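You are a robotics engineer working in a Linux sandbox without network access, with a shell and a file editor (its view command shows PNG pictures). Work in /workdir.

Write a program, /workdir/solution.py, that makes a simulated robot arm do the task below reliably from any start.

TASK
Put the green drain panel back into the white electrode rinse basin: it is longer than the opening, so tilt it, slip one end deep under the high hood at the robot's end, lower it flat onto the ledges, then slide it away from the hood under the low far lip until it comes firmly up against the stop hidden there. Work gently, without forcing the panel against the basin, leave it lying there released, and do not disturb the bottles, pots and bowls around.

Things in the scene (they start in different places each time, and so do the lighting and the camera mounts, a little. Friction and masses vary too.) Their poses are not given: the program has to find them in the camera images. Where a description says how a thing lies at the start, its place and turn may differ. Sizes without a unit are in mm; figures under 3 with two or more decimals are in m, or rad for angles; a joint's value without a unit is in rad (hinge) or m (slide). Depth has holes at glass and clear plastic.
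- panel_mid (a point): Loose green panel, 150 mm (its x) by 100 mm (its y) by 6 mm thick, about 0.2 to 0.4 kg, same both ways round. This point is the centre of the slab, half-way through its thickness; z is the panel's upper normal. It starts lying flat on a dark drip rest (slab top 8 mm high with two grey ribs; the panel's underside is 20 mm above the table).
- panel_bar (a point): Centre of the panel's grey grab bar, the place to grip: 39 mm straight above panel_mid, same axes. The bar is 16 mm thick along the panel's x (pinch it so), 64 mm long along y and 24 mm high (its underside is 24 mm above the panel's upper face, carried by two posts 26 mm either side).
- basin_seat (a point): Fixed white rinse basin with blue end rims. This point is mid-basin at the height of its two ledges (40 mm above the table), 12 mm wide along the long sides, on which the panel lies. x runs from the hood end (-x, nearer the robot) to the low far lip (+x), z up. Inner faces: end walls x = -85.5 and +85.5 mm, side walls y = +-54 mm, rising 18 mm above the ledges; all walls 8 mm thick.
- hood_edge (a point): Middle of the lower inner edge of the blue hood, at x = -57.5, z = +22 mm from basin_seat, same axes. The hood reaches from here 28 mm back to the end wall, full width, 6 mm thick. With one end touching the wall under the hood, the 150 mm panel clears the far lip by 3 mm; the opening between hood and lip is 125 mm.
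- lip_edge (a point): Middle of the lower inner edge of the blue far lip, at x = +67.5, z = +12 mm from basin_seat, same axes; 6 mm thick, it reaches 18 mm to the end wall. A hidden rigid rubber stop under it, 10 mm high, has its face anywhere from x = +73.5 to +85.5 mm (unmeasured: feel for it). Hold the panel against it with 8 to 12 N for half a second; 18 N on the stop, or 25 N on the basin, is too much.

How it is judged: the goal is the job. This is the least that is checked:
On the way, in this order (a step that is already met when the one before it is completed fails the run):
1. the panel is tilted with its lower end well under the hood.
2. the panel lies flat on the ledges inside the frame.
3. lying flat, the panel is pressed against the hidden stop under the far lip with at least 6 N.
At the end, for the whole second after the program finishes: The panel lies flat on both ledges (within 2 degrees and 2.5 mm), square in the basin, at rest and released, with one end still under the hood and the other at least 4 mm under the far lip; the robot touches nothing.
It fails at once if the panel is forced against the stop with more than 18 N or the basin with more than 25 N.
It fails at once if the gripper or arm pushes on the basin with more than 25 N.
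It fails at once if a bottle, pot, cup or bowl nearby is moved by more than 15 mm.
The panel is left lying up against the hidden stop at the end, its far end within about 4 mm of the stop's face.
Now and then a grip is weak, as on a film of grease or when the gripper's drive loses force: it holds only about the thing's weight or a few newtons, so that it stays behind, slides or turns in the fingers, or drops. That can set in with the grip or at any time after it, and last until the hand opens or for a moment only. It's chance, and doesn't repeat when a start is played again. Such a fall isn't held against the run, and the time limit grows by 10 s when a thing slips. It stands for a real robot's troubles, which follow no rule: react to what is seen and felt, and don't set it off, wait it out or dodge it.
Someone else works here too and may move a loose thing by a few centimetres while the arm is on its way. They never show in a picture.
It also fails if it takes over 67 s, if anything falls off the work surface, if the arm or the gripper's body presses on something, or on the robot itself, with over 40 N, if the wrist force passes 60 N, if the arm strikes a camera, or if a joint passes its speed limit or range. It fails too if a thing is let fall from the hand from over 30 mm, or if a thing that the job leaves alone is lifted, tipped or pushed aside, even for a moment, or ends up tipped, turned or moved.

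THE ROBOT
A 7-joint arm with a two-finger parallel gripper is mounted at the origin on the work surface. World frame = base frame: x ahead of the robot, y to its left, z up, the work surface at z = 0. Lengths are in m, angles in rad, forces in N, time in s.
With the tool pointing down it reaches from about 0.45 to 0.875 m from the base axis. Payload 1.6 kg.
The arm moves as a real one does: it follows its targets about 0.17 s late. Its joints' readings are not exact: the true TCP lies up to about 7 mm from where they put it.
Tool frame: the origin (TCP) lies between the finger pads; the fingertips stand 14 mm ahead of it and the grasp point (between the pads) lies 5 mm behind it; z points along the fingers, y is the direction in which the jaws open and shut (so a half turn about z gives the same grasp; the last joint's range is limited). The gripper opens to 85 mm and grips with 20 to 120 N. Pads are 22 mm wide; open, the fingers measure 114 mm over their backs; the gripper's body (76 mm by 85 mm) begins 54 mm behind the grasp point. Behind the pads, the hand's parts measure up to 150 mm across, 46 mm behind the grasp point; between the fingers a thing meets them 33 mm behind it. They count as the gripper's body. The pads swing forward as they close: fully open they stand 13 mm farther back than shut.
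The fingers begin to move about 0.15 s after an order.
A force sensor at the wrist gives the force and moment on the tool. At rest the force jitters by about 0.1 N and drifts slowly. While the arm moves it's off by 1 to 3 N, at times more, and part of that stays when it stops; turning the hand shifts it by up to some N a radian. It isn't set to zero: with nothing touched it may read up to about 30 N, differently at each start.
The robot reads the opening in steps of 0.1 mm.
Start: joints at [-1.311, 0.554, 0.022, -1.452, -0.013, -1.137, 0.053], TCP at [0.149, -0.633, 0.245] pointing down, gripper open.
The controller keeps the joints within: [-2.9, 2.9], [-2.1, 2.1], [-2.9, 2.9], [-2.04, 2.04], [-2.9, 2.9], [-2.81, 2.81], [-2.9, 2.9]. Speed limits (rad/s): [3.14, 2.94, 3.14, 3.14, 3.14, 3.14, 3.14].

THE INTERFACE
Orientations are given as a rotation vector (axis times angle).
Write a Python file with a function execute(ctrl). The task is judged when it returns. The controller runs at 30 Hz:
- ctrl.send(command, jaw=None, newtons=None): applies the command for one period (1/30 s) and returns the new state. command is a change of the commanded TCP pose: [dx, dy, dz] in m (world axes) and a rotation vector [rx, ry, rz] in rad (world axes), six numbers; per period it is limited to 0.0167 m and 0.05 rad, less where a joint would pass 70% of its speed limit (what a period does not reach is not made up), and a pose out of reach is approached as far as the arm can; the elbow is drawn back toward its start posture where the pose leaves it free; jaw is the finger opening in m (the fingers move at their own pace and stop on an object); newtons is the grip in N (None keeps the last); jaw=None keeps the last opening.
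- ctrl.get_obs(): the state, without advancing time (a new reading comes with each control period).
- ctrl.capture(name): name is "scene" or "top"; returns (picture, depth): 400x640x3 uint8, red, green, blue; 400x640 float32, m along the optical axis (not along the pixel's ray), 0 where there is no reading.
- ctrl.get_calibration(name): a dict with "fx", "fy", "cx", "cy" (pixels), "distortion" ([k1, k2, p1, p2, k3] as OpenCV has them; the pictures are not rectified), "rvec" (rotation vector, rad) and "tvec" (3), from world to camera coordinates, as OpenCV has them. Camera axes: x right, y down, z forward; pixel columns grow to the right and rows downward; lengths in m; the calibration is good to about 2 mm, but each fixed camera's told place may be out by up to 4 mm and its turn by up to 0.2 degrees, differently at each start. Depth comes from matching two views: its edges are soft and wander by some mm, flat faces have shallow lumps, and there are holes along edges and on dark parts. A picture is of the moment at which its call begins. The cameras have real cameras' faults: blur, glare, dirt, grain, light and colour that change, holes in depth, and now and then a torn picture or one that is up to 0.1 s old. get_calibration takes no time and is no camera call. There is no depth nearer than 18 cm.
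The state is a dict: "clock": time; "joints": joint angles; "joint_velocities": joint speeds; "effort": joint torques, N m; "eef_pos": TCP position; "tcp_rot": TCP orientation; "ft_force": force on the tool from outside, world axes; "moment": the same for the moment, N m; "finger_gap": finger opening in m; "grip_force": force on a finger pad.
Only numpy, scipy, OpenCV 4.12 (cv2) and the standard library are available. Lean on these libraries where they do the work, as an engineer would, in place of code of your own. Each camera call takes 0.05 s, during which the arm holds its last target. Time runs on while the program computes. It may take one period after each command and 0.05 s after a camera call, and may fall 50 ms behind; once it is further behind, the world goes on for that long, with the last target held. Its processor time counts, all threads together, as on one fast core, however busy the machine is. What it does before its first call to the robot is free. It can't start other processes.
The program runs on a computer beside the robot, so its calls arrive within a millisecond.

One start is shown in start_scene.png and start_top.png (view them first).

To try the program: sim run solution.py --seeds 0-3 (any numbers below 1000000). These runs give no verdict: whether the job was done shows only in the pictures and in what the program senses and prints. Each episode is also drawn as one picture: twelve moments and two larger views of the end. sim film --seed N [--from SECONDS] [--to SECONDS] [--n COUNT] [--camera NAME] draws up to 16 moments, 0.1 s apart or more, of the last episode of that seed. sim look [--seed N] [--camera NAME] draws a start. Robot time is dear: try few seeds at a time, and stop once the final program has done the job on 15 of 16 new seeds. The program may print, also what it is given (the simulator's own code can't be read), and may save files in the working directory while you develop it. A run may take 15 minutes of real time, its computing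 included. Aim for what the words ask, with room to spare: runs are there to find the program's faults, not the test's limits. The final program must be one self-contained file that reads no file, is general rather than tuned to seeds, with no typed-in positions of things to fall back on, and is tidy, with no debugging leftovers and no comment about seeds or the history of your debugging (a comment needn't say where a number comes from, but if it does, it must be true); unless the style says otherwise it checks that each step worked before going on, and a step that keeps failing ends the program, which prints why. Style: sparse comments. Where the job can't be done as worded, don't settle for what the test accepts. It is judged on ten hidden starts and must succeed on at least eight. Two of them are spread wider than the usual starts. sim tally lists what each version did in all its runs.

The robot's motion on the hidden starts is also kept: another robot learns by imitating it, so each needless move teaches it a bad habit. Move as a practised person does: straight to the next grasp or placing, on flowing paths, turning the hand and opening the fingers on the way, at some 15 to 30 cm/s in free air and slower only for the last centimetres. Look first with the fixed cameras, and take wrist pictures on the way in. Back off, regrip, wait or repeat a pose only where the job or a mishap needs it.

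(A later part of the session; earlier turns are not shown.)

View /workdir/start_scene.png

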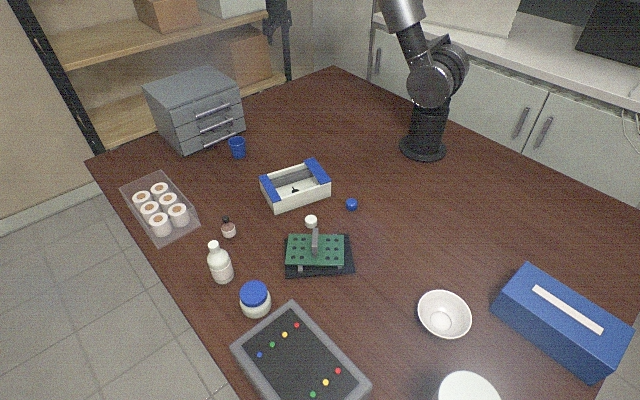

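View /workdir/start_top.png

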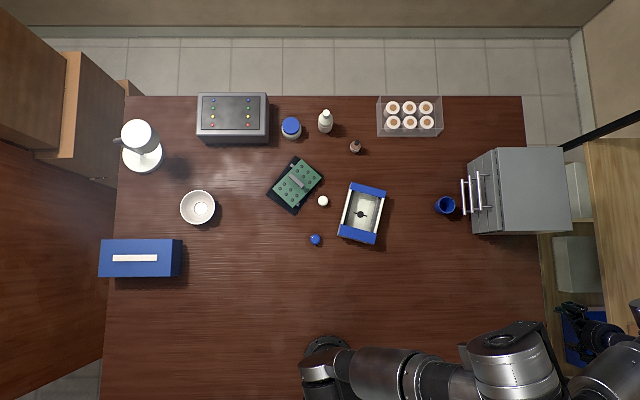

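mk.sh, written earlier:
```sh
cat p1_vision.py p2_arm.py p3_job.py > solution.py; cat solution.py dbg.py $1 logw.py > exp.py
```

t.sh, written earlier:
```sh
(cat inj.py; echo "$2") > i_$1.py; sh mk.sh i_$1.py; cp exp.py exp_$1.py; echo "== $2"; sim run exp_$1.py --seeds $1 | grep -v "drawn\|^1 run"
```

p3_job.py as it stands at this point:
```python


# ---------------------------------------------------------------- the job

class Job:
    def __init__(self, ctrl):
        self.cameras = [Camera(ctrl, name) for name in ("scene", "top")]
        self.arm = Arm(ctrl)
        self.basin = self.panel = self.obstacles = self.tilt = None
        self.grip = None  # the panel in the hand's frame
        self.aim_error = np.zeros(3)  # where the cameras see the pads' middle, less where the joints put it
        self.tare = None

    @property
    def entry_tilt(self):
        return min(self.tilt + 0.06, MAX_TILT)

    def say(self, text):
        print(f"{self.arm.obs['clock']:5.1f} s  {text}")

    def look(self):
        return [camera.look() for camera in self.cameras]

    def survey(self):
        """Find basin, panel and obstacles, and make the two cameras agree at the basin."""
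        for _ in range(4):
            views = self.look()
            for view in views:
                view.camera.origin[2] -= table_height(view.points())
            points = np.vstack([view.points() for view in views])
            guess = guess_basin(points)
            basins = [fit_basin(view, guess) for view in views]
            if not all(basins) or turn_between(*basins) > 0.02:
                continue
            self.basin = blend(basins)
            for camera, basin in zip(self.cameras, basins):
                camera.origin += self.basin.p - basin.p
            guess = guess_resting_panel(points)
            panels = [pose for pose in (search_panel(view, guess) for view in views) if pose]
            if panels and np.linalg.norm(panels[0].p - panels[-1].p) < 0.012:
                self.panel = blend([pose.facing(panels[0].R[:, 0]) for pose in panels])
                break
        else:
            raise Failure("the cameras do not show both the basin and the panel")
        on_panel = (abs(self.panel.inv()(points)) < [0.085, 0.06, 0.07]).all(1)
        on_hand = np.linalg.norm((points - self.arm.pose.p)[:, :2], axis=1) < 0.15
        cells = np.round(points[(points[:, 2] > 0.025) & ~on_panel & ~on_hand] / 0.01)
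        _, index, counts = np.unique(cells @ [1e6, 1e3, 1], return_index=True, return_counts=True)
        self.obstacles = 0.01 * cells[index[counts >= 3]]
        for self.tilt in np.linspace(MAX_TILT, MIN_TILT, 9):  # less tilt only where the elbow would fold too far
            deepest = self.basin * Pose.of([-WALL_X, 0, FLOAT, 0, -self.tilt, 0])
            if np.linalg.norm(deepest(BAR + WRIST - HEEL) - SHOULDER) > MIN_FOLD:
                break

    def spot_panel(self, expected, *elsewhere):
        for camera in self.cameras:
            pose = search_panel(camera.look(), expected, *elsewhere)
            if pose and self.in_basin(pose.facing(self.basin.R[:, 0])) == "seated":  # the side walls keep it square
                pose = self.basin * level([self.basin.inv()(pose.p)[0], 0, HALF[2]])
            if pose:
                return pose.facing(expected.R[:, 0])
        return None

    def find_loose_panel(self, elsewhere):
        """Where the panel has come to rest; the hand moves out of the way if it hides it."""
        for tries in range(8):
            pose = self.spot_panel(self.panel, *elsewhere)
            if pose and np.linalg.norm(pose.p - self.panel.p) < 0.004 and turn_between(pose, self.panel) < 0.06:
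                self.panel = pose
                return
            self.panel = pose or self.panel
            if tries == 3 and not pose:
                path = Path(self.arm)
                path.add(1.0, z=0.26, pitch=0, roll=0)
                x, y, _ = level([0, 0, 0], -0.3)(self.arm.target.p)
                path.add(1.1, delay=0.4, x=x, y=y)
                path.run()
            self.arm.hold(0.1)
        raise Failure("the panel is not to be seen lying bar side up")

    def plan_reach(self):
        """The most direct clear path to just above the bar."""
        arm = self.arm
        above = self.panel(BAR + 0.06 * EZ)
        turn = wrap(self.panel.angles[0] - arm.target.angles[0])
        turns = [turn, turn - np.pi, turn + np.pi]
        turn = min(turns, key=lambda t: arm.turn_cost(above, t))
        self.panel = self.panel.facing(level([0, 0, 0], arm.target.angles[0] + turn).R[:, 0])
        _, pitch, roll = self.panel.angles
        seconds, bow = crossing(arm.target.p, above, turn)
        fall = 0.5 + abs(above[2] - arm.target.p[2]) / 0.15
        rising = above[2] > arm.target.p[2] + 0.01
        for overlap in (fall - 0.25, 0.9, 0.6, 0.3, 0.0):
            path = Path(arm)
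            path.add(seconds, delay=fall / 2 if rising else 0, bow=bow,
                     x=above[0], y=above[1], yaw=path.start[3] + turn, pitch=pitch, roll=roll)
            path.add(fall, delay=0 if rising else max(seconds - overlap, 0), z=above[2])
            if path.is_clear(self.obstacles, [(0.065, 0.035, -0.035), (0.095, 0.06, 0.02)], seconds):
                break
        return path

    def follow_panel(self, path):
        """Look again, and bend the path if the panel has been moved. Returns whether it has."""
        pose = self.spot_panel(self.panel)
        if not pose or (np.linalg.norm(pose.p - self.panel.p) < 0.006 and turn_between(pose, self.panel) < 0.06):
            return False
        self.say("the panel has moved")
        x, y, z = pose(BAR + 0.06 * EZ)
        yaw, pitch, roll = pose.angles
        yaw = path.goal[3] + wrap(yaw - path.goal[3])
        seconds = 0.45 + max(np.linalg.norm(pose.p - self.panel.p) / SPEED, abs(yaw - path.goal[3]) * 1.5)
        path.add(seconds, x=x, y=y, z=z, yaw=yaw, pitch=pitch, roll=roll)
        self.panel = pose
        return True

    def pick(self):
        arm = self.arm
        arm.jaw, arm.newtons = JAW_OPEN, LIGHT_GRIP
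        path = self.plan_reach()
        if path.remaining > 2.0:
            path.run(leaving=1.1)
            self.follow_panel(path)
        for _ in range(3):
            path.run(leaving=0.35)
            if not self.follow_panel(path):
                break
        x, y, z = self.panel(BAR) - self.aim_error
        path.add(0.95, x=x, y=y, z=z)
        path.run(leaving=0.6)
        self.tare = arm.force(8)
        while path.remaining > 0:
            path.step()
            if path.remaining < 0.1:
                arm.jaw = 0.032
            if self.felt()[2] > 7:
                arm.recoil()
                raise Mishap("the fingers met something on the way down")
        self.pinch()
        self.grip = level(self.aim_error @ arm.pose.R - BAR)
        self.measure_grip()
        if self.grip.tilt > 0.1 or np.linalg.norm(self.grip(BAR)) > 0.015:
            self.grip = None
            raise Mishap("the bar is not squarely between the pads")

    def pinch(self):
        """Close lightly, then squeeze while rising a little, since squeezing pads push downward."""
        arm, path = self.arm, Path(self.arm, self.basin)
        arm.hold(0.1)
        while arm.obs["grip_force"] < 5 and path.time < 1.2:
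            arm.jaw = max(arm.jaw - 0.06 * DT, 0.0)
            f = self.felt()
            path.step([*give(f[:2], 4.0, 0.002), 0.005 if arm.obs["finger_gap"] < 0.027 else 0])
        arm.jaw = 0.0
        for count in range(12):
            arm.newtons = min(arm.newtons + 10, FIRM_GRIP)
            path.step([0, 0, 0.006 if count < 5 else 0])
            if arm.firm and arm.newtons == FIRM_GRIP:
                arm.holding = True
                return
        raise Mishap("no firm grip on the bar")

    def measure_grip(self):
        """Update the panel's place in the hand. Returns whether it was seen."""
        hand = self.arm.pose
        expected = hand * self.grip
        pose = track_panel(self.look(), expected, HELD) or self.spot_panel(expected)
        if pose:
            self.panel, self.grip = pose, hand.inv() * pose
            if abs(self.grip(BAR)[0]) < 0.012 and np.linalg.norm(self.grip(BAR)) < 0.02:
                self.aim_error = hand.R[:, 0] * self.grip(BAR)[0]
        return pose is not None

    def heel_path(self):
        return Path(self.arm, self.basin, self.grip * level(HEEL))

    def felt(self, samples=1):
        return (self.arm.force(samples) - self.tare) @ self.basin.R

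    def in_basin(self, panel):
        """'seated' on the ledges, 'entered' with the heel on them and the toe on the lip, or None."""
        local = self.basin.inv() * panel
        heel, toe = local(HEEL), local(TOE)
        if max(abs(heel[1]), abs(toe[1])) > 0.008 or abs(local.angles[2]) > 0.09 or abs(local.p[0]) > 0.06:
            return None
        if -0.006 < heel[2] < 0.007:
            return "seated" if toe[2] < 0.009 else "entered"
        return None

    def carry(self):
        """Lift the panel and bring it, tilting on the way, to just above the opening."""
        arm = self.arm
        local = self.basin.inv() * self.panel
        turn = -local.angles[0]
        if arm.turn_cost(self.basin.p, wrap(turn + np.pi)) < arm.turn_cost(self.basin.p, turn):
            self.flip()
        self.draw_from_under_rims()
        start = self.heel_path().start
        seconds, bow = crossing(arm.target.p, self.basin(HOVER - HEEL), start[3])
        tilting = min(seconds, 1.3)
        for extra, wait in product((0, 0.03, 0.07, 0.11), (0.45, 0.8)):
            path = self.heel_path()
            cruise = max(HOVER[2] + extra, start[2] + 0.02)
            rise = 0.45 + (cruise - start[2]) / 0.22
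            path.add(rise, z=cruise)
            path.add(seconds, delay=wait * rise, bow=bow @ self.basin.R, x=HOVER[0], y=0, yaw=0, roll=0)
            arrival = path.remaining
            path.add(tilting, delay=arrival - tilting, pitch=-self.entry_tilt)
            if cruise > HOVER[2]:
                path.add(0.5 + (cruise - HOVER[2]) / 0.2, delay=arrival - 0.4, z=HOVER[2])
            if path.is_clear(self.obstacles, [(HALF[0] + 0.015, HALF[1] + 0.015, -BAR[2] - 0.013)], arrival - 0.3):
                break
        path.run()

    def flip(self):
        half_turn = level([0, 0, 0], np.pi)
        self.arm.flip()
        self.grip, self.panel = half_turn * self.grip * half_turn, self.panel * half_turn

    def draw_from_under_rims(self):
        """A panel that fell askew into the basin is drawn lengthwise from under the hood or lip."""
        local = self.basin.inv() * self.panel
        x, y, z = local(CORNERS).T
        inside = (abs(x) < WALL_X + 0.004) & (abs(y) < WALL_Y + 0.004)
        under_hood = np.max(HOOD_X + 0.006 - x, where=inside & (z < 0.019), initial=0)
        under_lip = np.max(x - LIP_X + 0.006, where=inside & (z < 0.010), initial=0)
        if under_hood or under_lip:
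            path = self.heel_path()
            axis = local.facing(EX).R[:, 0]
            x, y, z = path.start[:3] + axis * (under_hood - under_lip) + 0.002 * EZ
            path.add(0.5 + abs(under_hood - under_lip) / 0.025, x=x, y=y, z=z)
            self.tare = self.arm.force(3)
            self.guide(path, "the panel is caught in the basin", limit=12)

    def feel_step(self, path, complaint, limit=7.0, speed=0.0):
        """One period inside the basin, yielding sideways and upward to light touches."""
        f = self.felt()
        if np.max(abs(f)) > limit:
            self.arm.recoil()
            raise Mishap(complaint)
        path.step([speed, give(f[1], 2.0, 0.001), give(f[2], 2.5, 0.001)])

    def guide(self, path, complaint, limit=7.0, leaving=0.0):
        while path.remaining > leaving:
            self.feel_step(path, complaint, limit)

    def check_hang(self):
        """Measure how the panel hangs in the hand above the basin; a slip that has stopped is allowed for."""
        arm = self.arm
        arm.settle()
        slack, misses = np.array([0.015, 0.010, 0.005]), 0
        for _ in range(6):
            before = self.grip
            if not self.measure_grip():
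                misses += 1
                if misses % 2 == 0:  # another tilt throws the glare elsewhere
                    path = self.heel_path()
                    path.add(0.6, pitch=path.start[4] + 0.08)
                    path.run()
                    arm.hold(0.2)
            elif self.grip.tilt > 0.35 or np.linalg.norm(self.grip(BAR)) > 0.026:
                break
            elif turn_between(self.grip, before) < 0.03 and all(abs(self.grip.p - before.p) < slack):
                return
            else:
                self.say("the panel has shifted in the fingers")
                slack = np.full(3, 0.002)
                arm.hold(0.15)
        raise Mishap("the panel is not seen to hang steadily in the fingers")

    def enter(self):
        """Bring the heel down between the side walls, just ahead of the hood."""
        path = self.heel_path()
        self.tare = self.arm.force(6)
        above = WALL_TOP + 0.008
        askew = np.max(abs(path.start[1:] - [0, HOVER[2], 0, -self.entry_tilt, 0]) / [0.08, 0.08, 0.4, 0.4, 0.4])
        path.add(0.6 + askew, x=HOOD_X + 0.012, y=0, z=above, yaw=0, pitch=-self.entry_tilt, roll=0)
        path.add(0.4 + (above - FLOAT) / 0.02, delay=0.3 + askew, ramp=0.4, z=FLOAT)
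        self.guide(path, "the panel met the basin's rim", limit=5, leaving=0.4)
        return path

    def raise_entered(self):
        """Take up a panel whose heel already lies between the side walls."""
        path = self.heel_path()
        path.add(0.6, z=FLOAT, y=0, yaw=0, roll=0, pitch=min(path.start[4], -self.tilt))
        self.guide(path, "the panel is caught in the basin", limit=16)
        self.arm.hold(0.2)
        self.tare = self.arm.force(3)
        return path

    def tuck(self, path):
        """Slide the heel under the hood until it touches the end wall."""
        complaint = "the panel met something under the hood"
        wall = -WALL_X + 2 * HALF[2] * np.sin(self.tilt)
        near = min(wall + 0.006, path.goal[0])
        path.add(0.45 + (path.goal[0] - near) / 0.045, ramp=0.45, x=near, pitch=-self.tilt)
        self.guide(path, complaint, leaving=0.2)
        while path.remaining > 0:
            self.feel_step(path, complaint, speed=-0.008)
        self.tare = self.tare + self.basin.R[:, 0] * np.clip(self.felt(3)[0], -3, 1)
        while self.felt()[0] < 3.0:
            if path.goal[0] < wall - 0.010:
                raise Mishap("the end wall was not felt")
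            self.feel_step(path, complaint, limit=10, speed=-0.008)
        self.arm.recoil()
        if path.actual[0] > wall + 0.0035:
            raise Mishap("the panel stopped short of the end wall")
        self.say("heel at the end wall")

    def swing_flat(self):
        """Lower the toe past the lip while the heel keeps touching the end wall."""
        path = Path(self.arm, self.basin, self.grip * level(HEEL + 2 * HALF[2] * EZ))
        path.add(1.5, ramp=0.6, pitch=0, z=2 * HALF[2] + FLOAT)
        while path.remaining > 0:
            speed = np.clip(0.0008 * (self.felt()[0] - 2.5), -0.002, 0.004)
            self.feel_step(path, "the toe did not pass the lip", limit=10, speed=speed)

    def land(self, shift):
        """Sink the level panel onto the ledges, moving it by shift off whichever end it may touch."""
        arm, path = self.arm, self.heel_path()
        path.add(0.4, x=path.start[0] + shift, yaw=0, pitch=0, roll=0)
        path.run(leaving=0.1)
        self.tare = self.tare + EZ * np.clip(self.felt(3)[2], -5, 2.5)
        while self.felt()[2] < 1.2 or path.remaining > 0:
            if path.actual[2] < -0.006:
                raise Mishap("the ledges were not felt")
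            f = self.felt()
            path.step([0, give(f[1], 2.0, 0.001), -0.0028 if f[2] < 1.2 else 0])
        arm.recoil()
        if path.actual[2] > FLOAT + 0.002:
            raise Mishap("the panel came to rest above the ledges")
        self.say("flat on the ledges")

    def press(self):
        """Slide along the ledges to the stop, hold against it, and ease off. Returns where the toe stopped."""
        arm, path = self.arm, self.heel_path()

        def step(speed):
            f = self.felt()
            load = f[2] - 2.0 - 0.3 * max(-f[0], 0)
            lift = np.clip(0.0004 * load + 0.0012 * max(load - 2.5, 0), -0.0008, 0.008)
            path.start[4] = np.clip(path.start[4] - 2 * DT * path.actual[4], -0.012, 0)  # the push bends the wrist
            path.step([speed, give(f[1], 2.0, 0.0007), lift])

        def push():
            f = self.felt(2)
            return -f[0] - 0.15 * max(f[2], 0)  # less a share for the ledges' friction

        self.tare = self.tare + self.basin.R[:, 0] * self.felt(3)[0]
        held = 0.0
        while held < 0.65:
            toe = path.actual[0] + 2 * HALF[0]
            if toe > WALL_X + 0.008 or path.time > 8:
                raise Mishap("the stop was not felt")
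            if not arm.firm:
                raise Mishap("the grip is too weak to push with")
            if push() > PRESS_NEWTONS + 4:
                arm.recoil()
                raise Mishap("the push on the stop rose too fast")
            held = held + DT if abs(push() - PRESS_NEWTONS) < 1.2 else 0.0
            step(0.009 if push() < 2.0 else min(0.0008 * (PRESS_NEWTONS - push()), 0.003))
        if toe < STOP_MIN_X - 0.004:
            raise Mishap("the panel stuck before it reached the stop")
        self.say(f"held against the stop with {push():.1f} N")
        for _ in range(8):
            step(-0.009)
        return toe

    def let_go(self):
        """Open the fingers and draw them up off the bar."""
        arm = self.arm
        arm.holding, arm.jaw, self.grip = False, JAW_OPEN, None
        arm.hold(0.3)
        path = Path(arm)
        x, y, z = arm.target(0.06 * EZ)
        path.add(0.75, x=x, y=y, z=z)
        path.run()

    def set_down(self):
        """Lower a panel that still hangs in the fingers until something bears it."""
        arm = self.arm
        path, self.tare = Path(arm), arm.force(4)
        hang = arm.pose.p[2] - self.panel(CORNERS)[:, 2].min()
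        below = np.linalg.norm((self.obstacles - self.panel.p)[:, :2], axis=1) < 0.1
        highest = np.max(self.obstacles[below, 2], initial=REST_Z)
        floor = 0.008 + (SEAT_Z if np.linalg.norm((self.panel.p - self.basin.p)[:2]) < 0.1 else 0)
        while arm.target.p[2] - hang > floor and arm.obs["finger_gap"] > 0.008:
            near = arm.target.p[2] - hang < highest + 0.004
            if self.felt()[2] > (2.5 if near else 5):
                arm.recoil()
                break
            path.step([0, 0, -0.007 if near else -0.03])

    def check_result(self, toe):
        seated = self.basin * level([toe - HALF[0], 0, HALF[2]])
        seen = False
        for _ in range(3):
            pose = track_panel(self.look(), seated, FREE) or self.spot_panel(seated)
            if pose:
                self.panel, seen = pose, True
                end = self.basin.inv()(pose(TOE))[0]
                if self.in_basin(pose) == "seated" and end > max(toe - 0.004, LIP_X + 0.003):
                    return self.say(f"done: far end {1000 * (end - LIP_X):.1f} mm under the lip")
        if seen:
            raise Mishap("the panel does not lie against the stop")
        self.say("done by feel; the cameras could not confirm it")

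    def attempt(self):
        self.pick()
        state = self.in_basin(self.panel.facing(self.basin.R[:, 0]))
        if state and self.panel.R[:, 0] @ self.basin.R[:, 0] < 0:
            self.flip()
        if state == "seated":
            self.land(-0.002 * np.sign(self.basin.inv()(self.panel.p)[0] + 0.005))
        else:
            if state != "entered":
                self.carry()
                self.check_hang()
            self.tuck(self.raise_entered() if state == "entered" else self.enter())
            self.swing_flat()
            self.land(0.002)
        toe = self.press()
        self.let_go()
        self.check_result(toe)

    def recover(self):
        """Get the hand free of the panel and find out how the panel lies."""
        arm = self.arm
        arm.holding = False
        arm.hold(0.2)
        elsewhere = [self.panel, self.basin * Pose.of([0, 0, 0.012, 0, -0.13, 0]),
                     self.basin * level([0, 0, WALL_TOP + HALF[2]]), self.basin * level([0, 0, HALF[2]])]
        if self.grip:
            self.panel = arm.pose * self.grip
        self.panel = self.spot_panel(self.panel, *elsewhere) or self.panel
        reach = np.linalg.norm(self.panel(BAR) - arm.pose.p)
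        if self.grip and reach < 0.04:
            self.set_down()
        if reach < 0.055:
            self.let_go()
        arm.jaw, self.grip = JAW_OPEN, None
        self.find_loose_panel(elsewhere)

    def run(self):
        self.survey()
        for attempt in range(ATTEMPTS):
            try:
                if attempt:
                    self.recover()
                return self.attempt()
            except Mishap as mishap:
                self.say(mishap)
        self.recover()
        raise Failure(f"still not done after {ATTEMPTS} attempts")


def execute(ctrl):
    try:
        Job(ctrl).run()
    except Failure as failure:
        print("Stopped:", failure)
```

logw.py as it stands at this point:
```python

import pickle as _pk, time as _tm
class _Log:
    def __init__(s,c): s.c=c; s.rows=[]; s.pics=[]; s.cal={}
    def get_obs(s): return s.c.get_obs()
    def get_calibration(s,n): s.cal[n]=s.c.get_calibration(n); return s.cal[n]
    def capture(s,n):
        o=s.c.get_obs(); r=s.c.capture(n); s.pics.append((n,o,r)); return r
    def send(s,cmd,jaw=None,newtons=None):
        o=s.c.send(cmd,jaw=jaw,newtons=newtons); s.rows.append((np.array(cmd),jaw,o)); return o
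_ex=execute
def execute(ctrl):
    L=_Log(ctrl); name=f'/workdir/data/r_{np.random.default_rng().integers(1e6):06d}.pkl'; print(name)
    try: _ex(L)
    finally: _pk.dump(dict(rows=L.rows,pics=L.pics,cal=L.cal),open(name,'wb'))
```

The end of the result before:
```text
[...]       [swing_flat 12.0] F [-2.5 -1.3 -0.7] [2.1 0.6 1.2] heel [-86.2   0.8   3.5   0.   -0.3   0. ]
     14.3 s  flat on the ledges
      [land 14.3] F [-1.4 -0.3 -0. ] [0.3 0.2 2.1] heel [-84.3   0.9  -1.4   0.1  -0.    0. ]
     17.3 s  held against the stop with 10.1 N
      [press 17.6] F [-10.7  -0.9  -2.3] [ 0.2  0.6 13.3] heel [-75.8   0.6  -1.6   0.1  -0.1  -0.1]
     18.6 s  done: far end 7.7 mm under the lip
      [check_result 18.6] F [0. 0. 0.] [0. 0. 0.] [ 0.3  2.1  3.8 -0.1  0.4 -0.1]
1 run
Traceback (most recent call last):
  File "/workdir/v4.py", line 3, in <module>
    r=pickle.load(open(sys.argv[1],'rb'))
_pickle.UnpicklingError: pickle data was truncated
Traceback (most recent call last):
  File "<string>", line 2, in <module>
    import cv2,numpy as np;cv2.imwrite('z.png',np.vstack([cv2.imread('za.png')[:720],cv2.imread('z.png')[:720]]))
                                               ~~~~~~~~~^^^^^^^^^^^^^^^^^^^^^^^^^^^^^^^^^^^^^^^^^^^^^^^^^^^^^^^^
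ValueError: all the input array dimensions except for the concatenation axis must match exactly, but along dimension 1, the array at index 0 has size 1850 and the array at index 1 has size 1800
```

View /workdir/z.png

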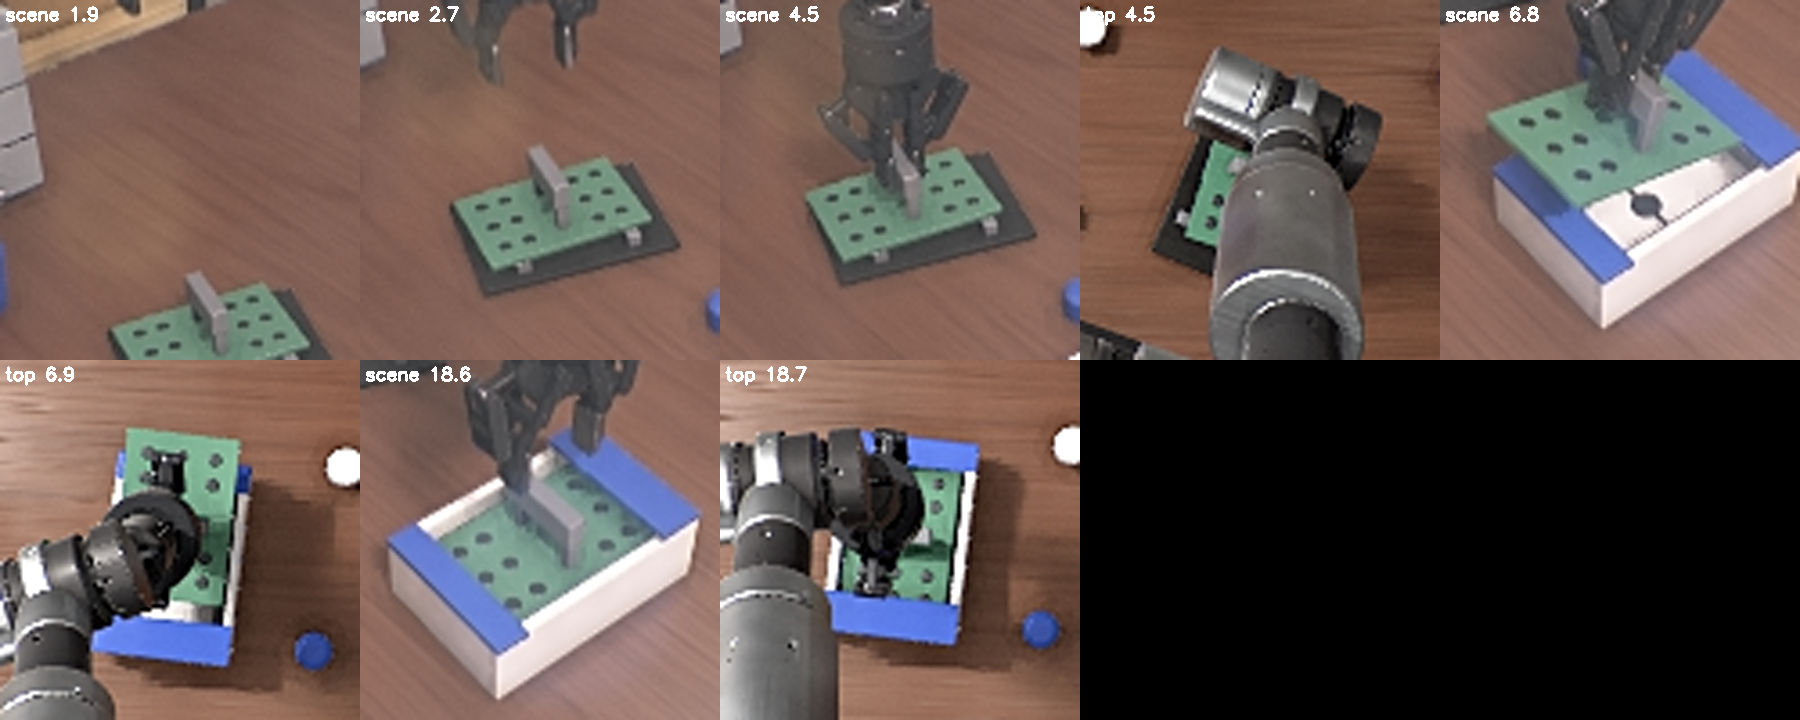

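```bash
cd /workdir; python3 - <<'E'
def sub(s,a,b):
    assert a in s,a
    return s.replace(a,b)
s=open('p3_job.py').read()
s=sub(s,'''        path.step([speed, give(f[1], 2.0, 0.001), give(f[2], 2.5, 0.001)])''','''        lift = give(f[2], 2.8, 0.001)
        path.step([speed, give(f[1], 2.0, 0.001), lift + 0.003 * np.sign(lift)])''')
s=sub(s,"yielding sideways and upward to light touches","backing away from light touches")
s=sub(s,"pitch=0, z=2 * HALF[2] + FLOAT)","pitch=-0.01)")
s=sub(s,'''        path.run(leaving=0.1)
        self.tare = self.tare + EZ''','''        self.guide(path, "the panel is caught in the basin", limit=20, leaving=0.1)
        self.tare = self.tare + EZ''')
s=sub(s,'''        if path.actual[0] > wall + 0.0035:
            raise Mishap("the panel stopped short of the end wall")
''','''        short = path.actual[0] - wall
        if short > 0.005:
            raise Mishap("the panel stopped short of the end wall")
        self.grip = self.grip * level(-short * EX)
''')
s=sub(s,"max(toe - 0.004, LIP_X + 0.003)","max(toe - 0.005, LIP_X + 0.002)")
open('p3_job.py','w').write(s)
E
sed -i 's/s.pics.append((n,o,r))/len(s.pics)<30 and s.pics.append((n,o,r))/' logw.py
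cat >> inj.py <<'E'
def _low(dz):
    fn=Job.check_hang; st=[]
    def w(self):
        fn(self)
        if not st: st.append(1); self.grip=self.grip*level([0,0,dz])
    Job.check_hang=w
E
sh t.sh 2006 "_low(.0052)"; sh t.sh 1001 ""
```

```text
== _low(.0052)
seed 2006: ran (18.43 s, 0.3 s of it while the program computed)
  peaks (forces smoothed over 0.04 s; joint_speed as a share of its limit): {'wrist_N': 14.28, 'joint_speed': 0.27}
  printed:
    /workdir/data/r_985230.pkl
      basin [514.1 145.8  -4.9] panel [ 466.4 -181.4  163.9] tilt 14.0 0.4
      [pick 4.4] F [-4.2 -2.1 -2.1] [1.6 1.4 3.1] grip [ -6.1  -2.2 -39.3   0.1   0.1   0.2] q [-0.1 -2.   1.5]
      [check_hang 6.8] F [-0.5 -1.4  0. ] [0. 0. 1.] grip [  2.7   1.4 -41.9   0.2   0.   -0.2] q [-0.2 -2.   2.1]
      [enter 8.4] F [-0.5 -0.7 -0.5] [0.6 0.4 0.7] heel [-45.4   0.9  10.4   0.1 -14.    0. ]
     10.6 s  heel at the end wall
      [tuck 10.6] F [-0.1 -0.6 -0.1] [5.1 0.8 2.8] heel [-84.1   0.9   4.8   0.1 -14.1   0. ]
      [swing_flat 12.1] F [-1.9 -1.7 -1.9] [1.9 0.6 1.3] heel [-84.5   0.8   4.3   0.   -1.    0. ]
     12.7 s  flat on the ledges
      [land 12.7] F [-4.9 -0.3 -0.8] [0.6 1.  3.3] heel [-84.4   1.    4.1   0.1   0.1   0. ]
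     15.7 s  held against the stop with 10.1 N
      [press 16.0] F [-11.1  -0.6  -2.6] [ 0.   1.7 11.2] heel [-73.9   1.    3.8   0.1  -0.1  -0.1]
     17.0 s  done: far end 7.7 mm under the lip
      [check_result 17.0] F [0. 0. 0.] [0. 0. 0.] [ 0.2  2.3  3.7 -0.1  0.4 -0.1]
== 
seed 1001: ran (20.0 s, 0.3 s of it while the program computed)
  peaks (forces smoothed over 0.04 s; joint_speed as a share of its limit): {'wrist_N': 13.59, 'joint_speed': 0.3}
  printed:
    /workdir/data/r_809199.pkl
      basin [548.8  64.5  12.3] panel [ 454.3 -188.2  154.2] tilt 14.0 0.4
      [pick 4.4] F [-1.1 -2.1 -1.3] [2.4 1.2 9.3] grip [ -2.1  -2.6 -39.3   0.1   0.1   0.4] q [-0.1 -2.   1.6]
      [check_hang 6.6] F [-1.  -1.2  0. ] [0.  0.  0.6] grip [  3.1   3.1 -39.6   0.2  -0.2  -0.1] q [ 0.1 -2.   1.5]
      [enter 8.1] F [-0.3 -0.1 -0.6] [0.7 0.8 0.7] heel [-45.2   0.4  10.8   0.  -14.    0. ]
     10.0 s  heel at the end wall
      [tuck 10.0] F [-0.5 -0.3 -0.7] [4.7 0.5 0.3] heel [-84.    0.4   3.8   0.  -14.2  -0. ]
      [swing_flat 11.5] F [-1.8 -1.2 -0.5] [2.1 0.4 1. ] heel [-85.1   0.5   3.3   0.   -0.9  -0. ]
     12.7 s  flat on the ledges
      [land 12.7] F [-2.9 -0.4 -0. ] [0.3 0.2 2.1] heel [-83.2   0.4   1.1   0.    0.    0. ]
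     16.8 s  held against the stop with 10.3 N
      [press 17.0] F [-11.1  -0.9  -1.5] [ 0.4  1.3 12.2] heel [-66.9   0.3   1.2   0.   -0.    0.1]
     18.1 s  done by feel; the cameras could not confirm it
      [check_result 18.1] F [0. 0. 0.] [0. 0. 0.] [ 34.9  -0.4  69.7   0.1 -14.    0.2]
```

```bash
cd /workdir; sh mk.sh; md5sum solution.py; sim run solution.py --seeds 3000-3007 | grep -v "printed" | sed 's/peaks.*: {/{/'; sim run solution.py --seeds 3008-3015 | grep -v "printed" | sed 's/peaks.*: {/{/'
```

```text
6083d0b4a31d8423b87134b8a5d7f70a  solution.py
seed 3000: ran (19.93 s, 0.3 s of it while the program computed)
  {'wrist_N': 10.52, 'joint_speed': 0.24}
     10.8 s  heel at the end wall
     14.4 s  flat on the ledges
     17.2 s  held against the stop with 9.9 N
     18.5 s  done: far end 7.2 mm under the lip
seed 3001: ran (24.0 s, 0.28 s of it while the program computed)
  {'wrist_N': 14.74, 'joint_speed': 0.35}
     11.5 s  heel at the end wall
     14.2 s  flat on the ledges
     14.2 s  the grip is too weak to push with
     19.1 s  flat on the ledges
     21.3 s  held against the stop with 9.4 N
     22.6 s  done: far end 9.6 mm under the lip
seed 3002: ran (22.22 s, 0.29 s of it while the program computed)
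  {'wrist_N': 12.12, 'joint_speed': 0.23}
     12.6 s  heel at the end wall
     16.4 s  flat on the ledges
     19.5 s  held against the stop with 9.9 N
     20.8 s  done: far end 5.8 mm under the lip
seed 3003: ran (20.45 s, 0.28 s of it while the program computed)
  {'wrist_N': 14.87, 'joint_speed': 0.3}
     10.9 s  heel at the end wall
     14.5 s  flat on the ledges
     17.7 s  held against the stop with 10.1 N
     19.1 s  done: far end 8.7 mm under the lip
seed 3004: ran (20.16 s, 0.26 s of it while the program computed)
  {'wrist_N': 11.74, 'joint_speed': 0.23}
     10.4 s  heel at the end wall
     14.1 s  flat on the ledges
     17.4 s  held against the stop with 9.9 N
     18.8 s  done: far end 9.4 mm under the lip
seed 3005: ran (22.2 s, 0.27 s of it while the program computed)
  {'wrist_N': 14.24, 'joint_speed': 0.23}
     12.6 s  heel at the end wall
     15.9 s  flat on the ledges
     19.5 s  held against the stop with 9.8 N
     20.8 s  done: far end 15.1 mm under the lip
seed 3006: ran (21.96 s, 0.29 s of it while the program computed)
  {'wrist_N': 12.61, 'joint_speed': 0.31}
     12.3 s  heel at the end wall
     15.9 s  flat on the ledges
     19.2 s  held against the stop with 9.2 N
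     20.6 s  done: far end 15.5 mm under the lip
seed 3007: ran (21.38 s, 0.28 s of it while the program computed)
  {'wrist_N': 10.47, 'joint_speed': 0.46}
     12.2 s  heel at the end wall
     15.5 s  flat on the ledges
     18.4 s  held against the stop with 9.8 N
     19.8 s  done: far end 12.3 mm under the lip
seed 3000 drawn, picture: /workdir/pics/film_158_3000.png
seed 3001 drawn, picture: /workdir/pics/film_158_3001.png
seed 3002 drawn, picture: /workdir/pics/film_158_3002.png
seed 3003 drawn, picture: /workdir/pics/film_158_3003.png
seed 3004 drawn, picture: /workdir/pics/film_158_3004.png
seed 3005 drawn, picture: /workdir/pics/film_158_3005.png
seed 3006 drawn, picture: /workdir/pics/film_158_3006.png
seed 3007 drawn, picture: /workdir/pics/film_158_3007.png
8 run
seed 3008: ran (20.76 s, 0.33 s of it while the program computed)
  {'wrist_N': 10.92, 'joint_speed': 0.48}
     10.7 s  heel at the end wall
     14.3 s  flat on the ledges
     18.0 s  held against the stop with 9.7 N
     19.4 s  done: far end 14.6 mm under the lip
seed 3009: ran (19.57 s, 0.3 s of it while the program computed)
  {'wrist_N': 11.21, 'joint_speed': 0.42}
     10.5 s  heel at the end wall
     13.6 s  flat on the ledges
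     16.8 s  held against the stop with 9.9 N
     18.2 s  done: far end 7.4 mm under the lip
seed 3010: ran (21.87 s, 0.31 s of it while the program computed)
  {'wrist_N': 16.49, 'joint_speed': 0.21}
     12.2 s  heel at the end wall
     16.2 s  flat on the ledges
     19.1 s  held against the stop with 9.9 N
     20.5 s  done: far end 6.4 mm under the lip
seed 3011: ran (20.68 s, 0.28 s of it while the program computed)
  {'wrist_N': 11.84, 'joint_speed': 0.28}
     10.9 s  heel at the end wall
     14.0 s  flat on the ledges
     17.9 s  held against the stop with 9.9 N
     19.3 s  done: far end 14.1 mm under the lip
seed 3012: ran (19.77 s, 0.31 s of it while the program computed)
  {'wrist_N': 9.95, 'joint_speed': 0.29}
     11.6 s  heel at the end wall
     14.7 s  flat on the ledges
     17.0 s  held against the stop with 9.4 N
     18.4 s  done: far end 7.4 mm under the lip
seed 3013: ran (21.16 s, 0.26 s of it while the program computed)
  {'wrist_N': 13.53, 'joint_speed': 0.39}
     11.6 s  heel at the end wall
     15.2 s  flat on the ledges
     18.4 s  held against the stop with 9.3 N
     19.8 s  done: far end 16.5 mm under the lip
seed 3014: ran (22.77 s, 0.28 s of it while the program computed)
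  {'wrist_N': 12.04, 'joint_speed': 0.41}
     11.8 s  heel at the end wall
     15.2 s  flat on the ledges
     19.5 s  held against the stop with 11.0 N
     20.9 s  done by feel; the cameras could not confirm it
seed 3015: ran (21.02 s, 0.28 s of it while the program computed)
  {'wrist_N': 11.78, 'joint_speed': 0.25}
     11.0 s  heel at the end wall
     14.2 s  flat on the ledges
     18.3 s  held against the stop with 10.4 N
     19.6 s  done: far end 16.1 mm under the lip
seed 3008 drawn, picture: /workdir/pics/film_166_3008.png
seed 3009 drawn, picture: /workdir/pics/film_166_3009.png
seed 3010 drawn, picture: /workdir/pics/film_166_3010.png
seed 3011 drawn, picture: /workdir/pics/film_166_3011.png
seed 3012 drawn, picture: /workdir/pics/film_166_3012.png
seed 3013 drawn, picture: /workdir/pics/film_166_3013.png
seed 3014 drawn, picture: /workdir/pics/film_166_3014.png
seed 3015 drawn, picture: /workdir/pics/film_166_3015.png
8 run
```

```bash
cd /workdir; python3 - <<'E'
import cv2,glob,numpy as np
T=[]
for s in range(3000,3016):
    a=cv2.imread(glob.glob(f'pics/film_*_{s}.png')[0]); h=a.shape[0]
    t=cv2.resize(a[h-400:h-60,680:1100],(470,380),interpolation=cv2.INTER_CUBIC); cv2.putText(t,str(s),(5,22),0,.7,(0,255,255),2); T.append(t)
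cv2.imwrite('z.png',np.vstack([np.hstack(T[i:i+4]) for i in range(0,16,4)]))
E
sim tally solution.py | tail -12; sed -n 1,50p solution.py; grep -n "open(\|pickle\|seed" solution.py; wc -l solution.py
```

View /workdir/z.png

View /workdir/pics/film_166_3014.png

```text
version 14, exp_35.py: 1 runs, on seeds 35; peak wrist force 68 N, highest fall 13 mm, largest shift of a thing to be left alone 0 mm
version 15, exp_35.py: 1 runs, on seeds 35; peak wrist force 13 N, highest fall 15 mm, largest shift of a thing to be left alone 0 mm
version 16, exp_51.py: 1 runs, on seeds 51; peak wrist force 12 N, highest fall 0 mm, largest shift of a thing to be left alone 0 mm
version 17, exp_52.py: 1 runs, on seeds 52; peak wrist force 12 N, highest fall 50 mm, largest shift of a thing to be left alone 0 mm
version 18, exp_29.py: 1 runs, on seeds 29; peak wrist force 13 N, highest fall 0 mm, largest shift of a thing to be left alone 0 mm
version 19, exp_20.py: 1 runs, on seeds 20; peak wrist force 13 N, highest fall 2 mm, largest shift of a thing to be left alone 0 mm
version 20, solution.py: 8 runs, on seeds 1000-1007; peak wrist force 13 N, highest fall 0 mm, largest shift of a thing to be left alone 0 mm
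version 21, solution.py: 9 runs, on seeds 1001,2000-2007; peak wrist force 18 N, highest fall 1 mm, largest shift of a thing to be left alone 0 mm
version 22, exp.py: 2 runs, on seeds 1001,2006; peak wrist force 14 N, highest fall 0 mm, largest shift of a thing to be left alone 0 mm
version 23, exp_2006.py: 1 runs, on seeds 2006; peak wrist force 14 N, highest fall 0 mm, largest shift of a thing to be left alone 0 mm
version 24, exp_1001.py: 1 runs, on seeds 1001; peak wrist force 14 N, highest fall 0 mm, largest shift of a thing to be left alone 0 mm
version 25, solution.py as it stands: 16 runs, on seeds 3000-3015; peak wrist force 16 N, highest fall 0 mm, largest shift of a thing to be left alone 0 mm
"""Put the drain panel back into the rinse basin: tilt, tuck under the hood, lay flat, press to the stop."""
from collections import deque
from itertools import product

import cv2
import numpy as np
from scipy.ndimage import map_coordinates
from scipy.optimize import least_squares
from scipy.spatial.transform import Rotation

cv2.setNumThreads(1)

DT = 1 / 30
EX, EY, EZ = np.eye(3)

# Panel frame
HALF = np.array([0.075, 0.050, 0.003])
BAR = np.array([0, 0, 0.039])
BAR_THICKNESS = 0.016
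HEEL = np.array([-HALF[0], 0, -HALF[2]])  # middle of the lower edge that goes under the hood
TOE = np.array([HALF[0], 0, -HALF[2]])
CORNERS = HALF * np.array(list(product((-1, 1), (-1, 1), (-1,))))
DOTS = np.array([[x, y, HALF[2]] for x in (-0.055, -0.033, 0.033, 0.055) for y in (-0.03, 0, 0.03)])
REST_Z = 0.023

# Basin frame
SEAT_Z = 0.040
WALL_X, WALL_Y, WALL_TOP = 0.0855, 0.054, 0.018
HOOD_X, LIP_X, STOP_MIN_X = -0.0575, 0.0675, 0.0735
RIMS = [np.array(list(product(xs, (-0.062, 0.062), zs)))
        for xs, zs in (((-0.0935, HOOD_X), (0.022, 0.028)), ((LIP_X, 0.0935), (0.012, 0.018)))]

# Robot
SHOULDER = np.array([0, 0, 0.281])
WRIST = np.array([0, 0, 0.29])  # from the grasp point
MIN_FOLD = 0.413  # least comfortable distance from shoulder to wrist
LAG = 0.17
SPEED = 0.30
LIGHT_GRIP, FIRM_GRIP = 20, 70
JAW_OPEN = 0.056

MAX_TILT, MIN_TILT = np.radians([14, 10])
HOVER = np.array([-0.038, 0, 0.048])  # the heel, ready to go in
FLOAT = 0.004  # height of the heel above the ledges while it goes under the hood
PRESS_NEWTONS = 10.0
ATTEMPTS = 5


class Failure(Exception):
    """The job cannot go on."""
994 solution.py
```

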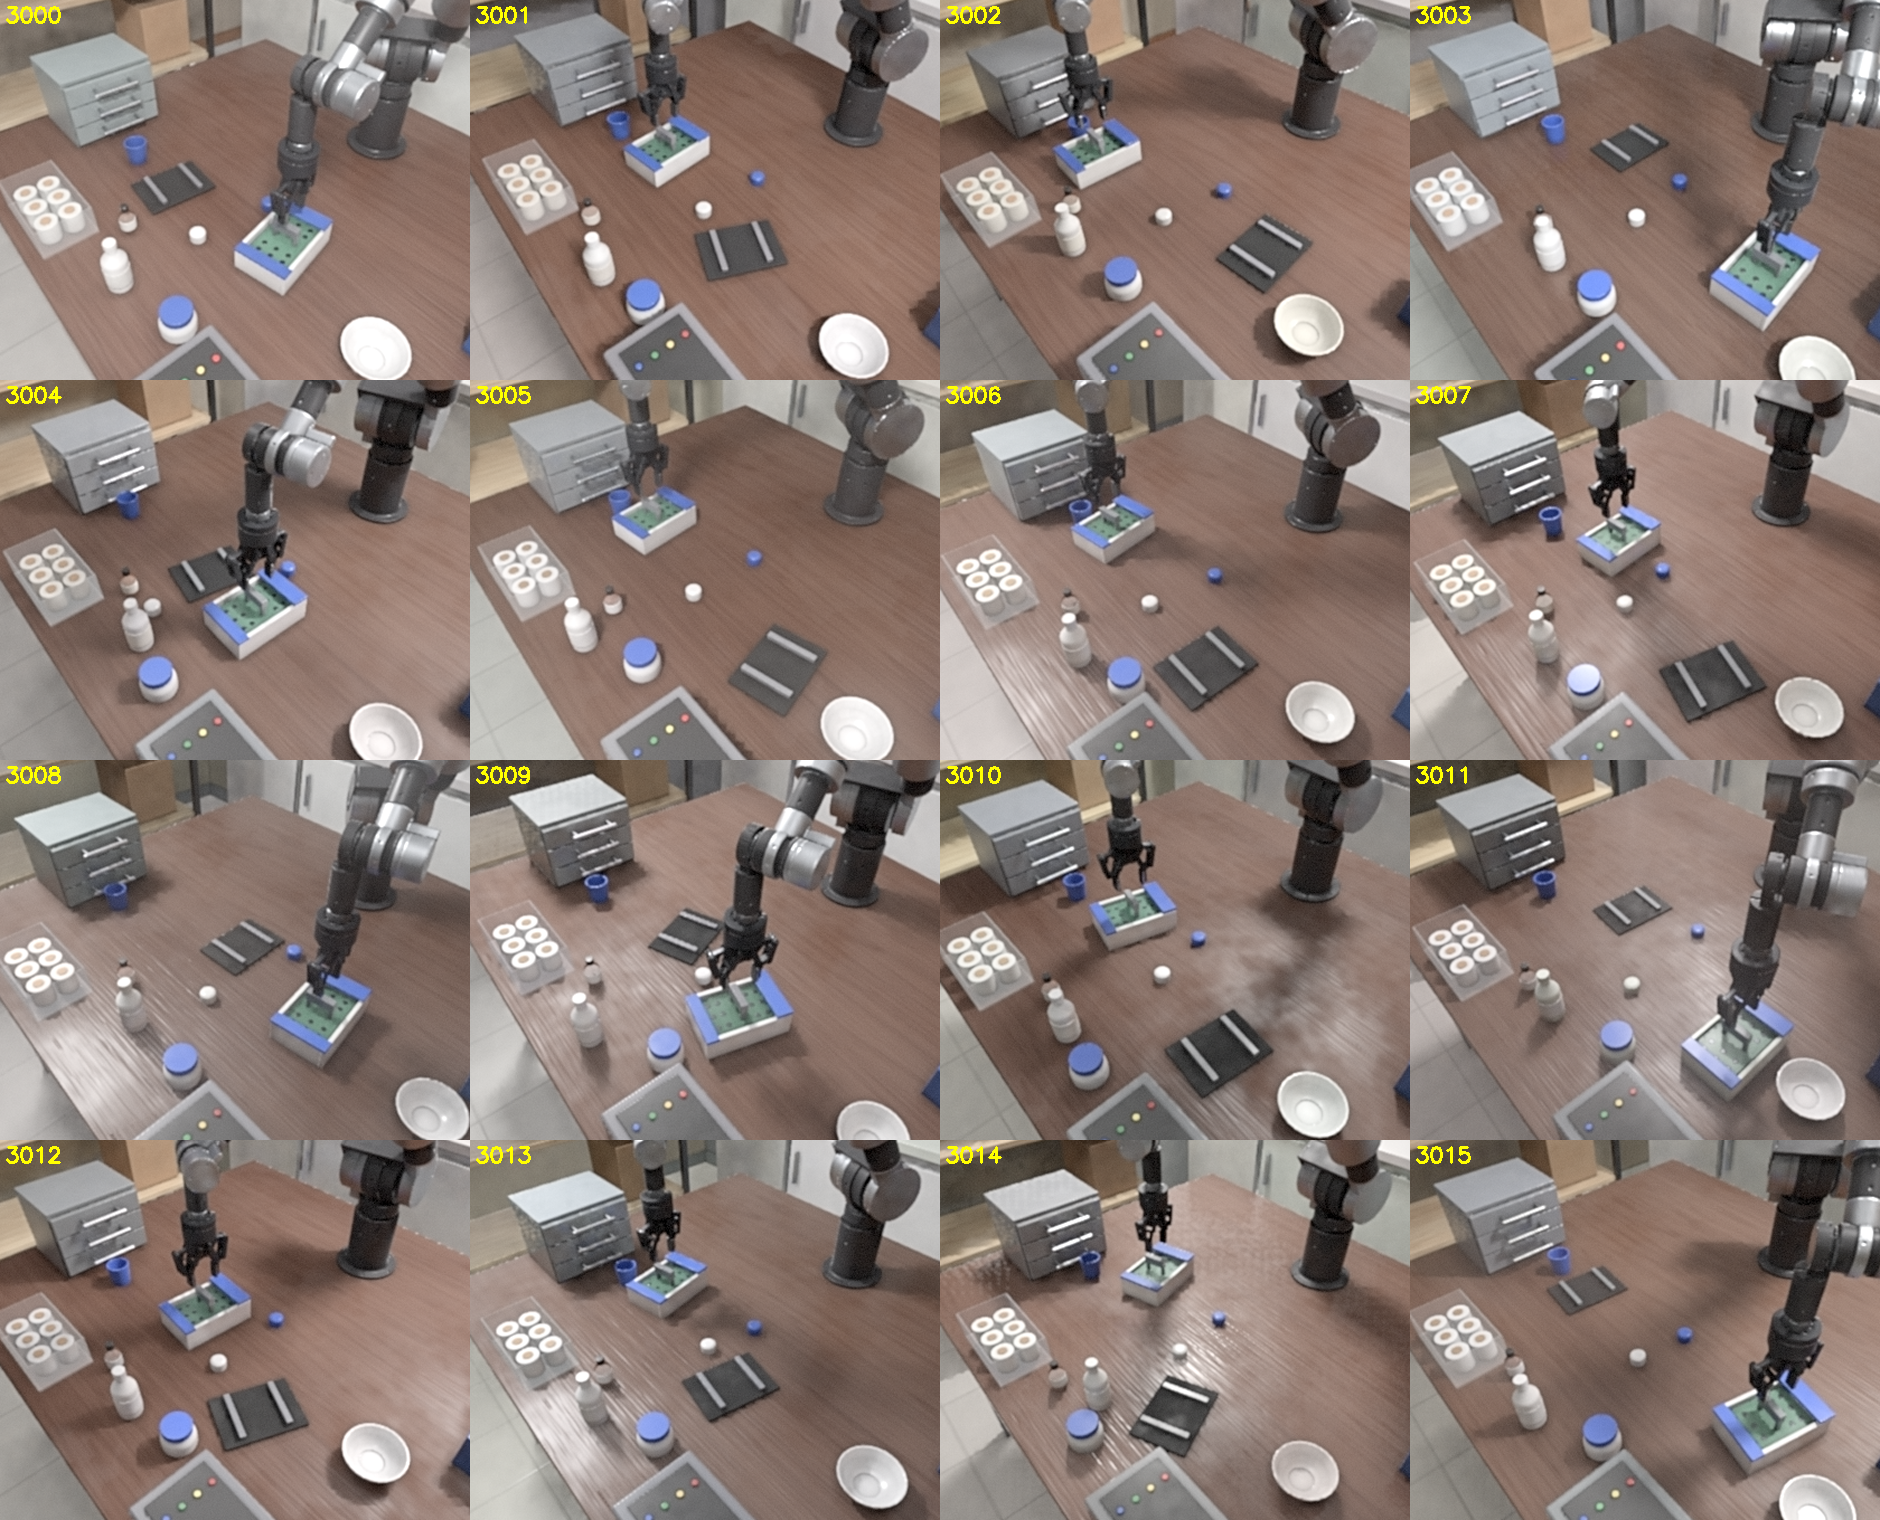

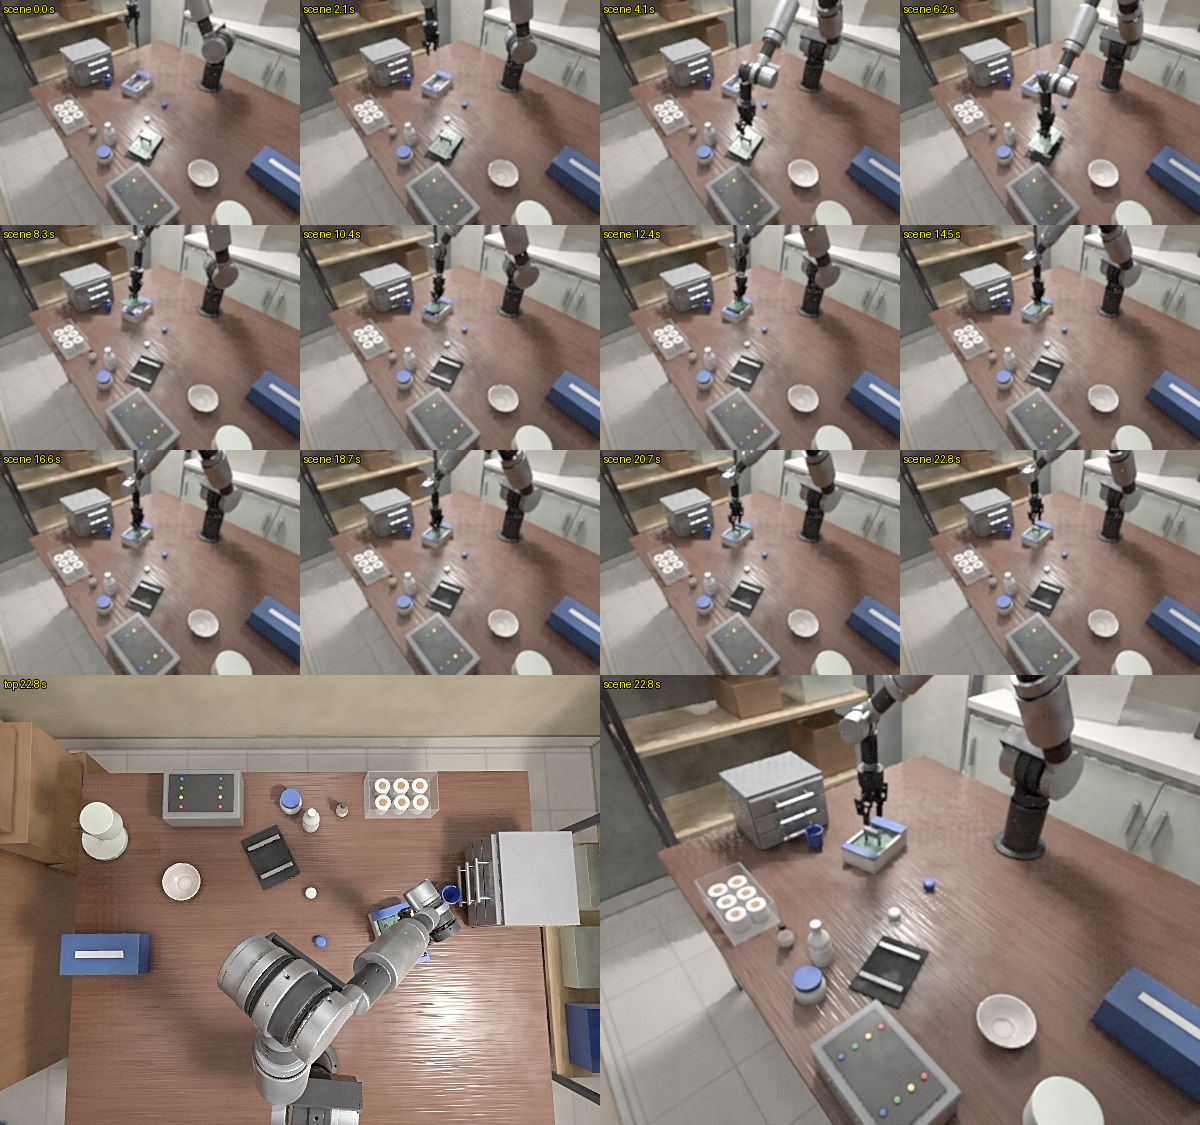

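```bash
cd /workdir; sim tally | head -14; md5sum solution.py
```

```text
versions 1-13: 123 runs
version 14, exp_35.py: 1 runs, on seeds 35; peak wrist force 68 N, highest fall 13 mm, largest shift of a thing to be left alone 0 mm
version 15, exp_35.py: 1 runs, on seeds 35; peak wrist force 13 N, highest fall 15 mm, largest shift of a thing to be left alone 0 mm
version 16, exp_51.py: 1 runs, on seeds 51; peak wrist force 12 N, highest fall 0 mm, largest shift of a thing to be left alone 0 mm
version 17, exp_52.py: 1 runs, on seeds 52; peak wrist force 12 N, highest fall 50 mm, largest shift of a thing to be left alone 0 mm
version 18, exp_29.py: 1 runs, on seeds 29; peak wrist force 13 N, highest fall 0 mm, largest shift of a thing to be left alone 0 mm
version 19, exp_20.py: 1 runs, on seeds 20; peak wrist force 13 N, highest fall 2 mm, largest shift of a thing to be left alone 0 mm
version 20, solution.py: 8 runs, on seeds 1000-1007; peak wrist force 13 N, highest fall 0 mm, largest shift of a thing to be left alone 0 mm
version 21, solution.py: 9 runs, on seeds 1001,2000-2007; peak wrist force 18 N, highest fall 1 mm, largest shift of a thing to be left alone 0 mm
version 22, exp.py: 2 runs, on seeds 1001,2006; peak wrist force 14 N, highest fall 0 mm, largest shift of a thing to be left alone 0 mm
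version 23, exp_2006.py: 1 runs, on seeds 2006; peak wrist force 14 N, highest fall 0 mm, largest shift of a thing to be left alone 0 mm
version 24, exp_1001.py: 1 runs, on seeds 1001; peak wrist force 14 N, highest fall 0 mm, largest shift of a thing to be left alone 0 mm
version 25, solution.py as it stands: 16 runs, on seeds 3000-3015; peak wrist force 16 N, highest fall 0 mm, largest shift of a thing to be left alone 0 mm
6083d0b4a31d8423b87134b8a5d7f70a  solution.py
```

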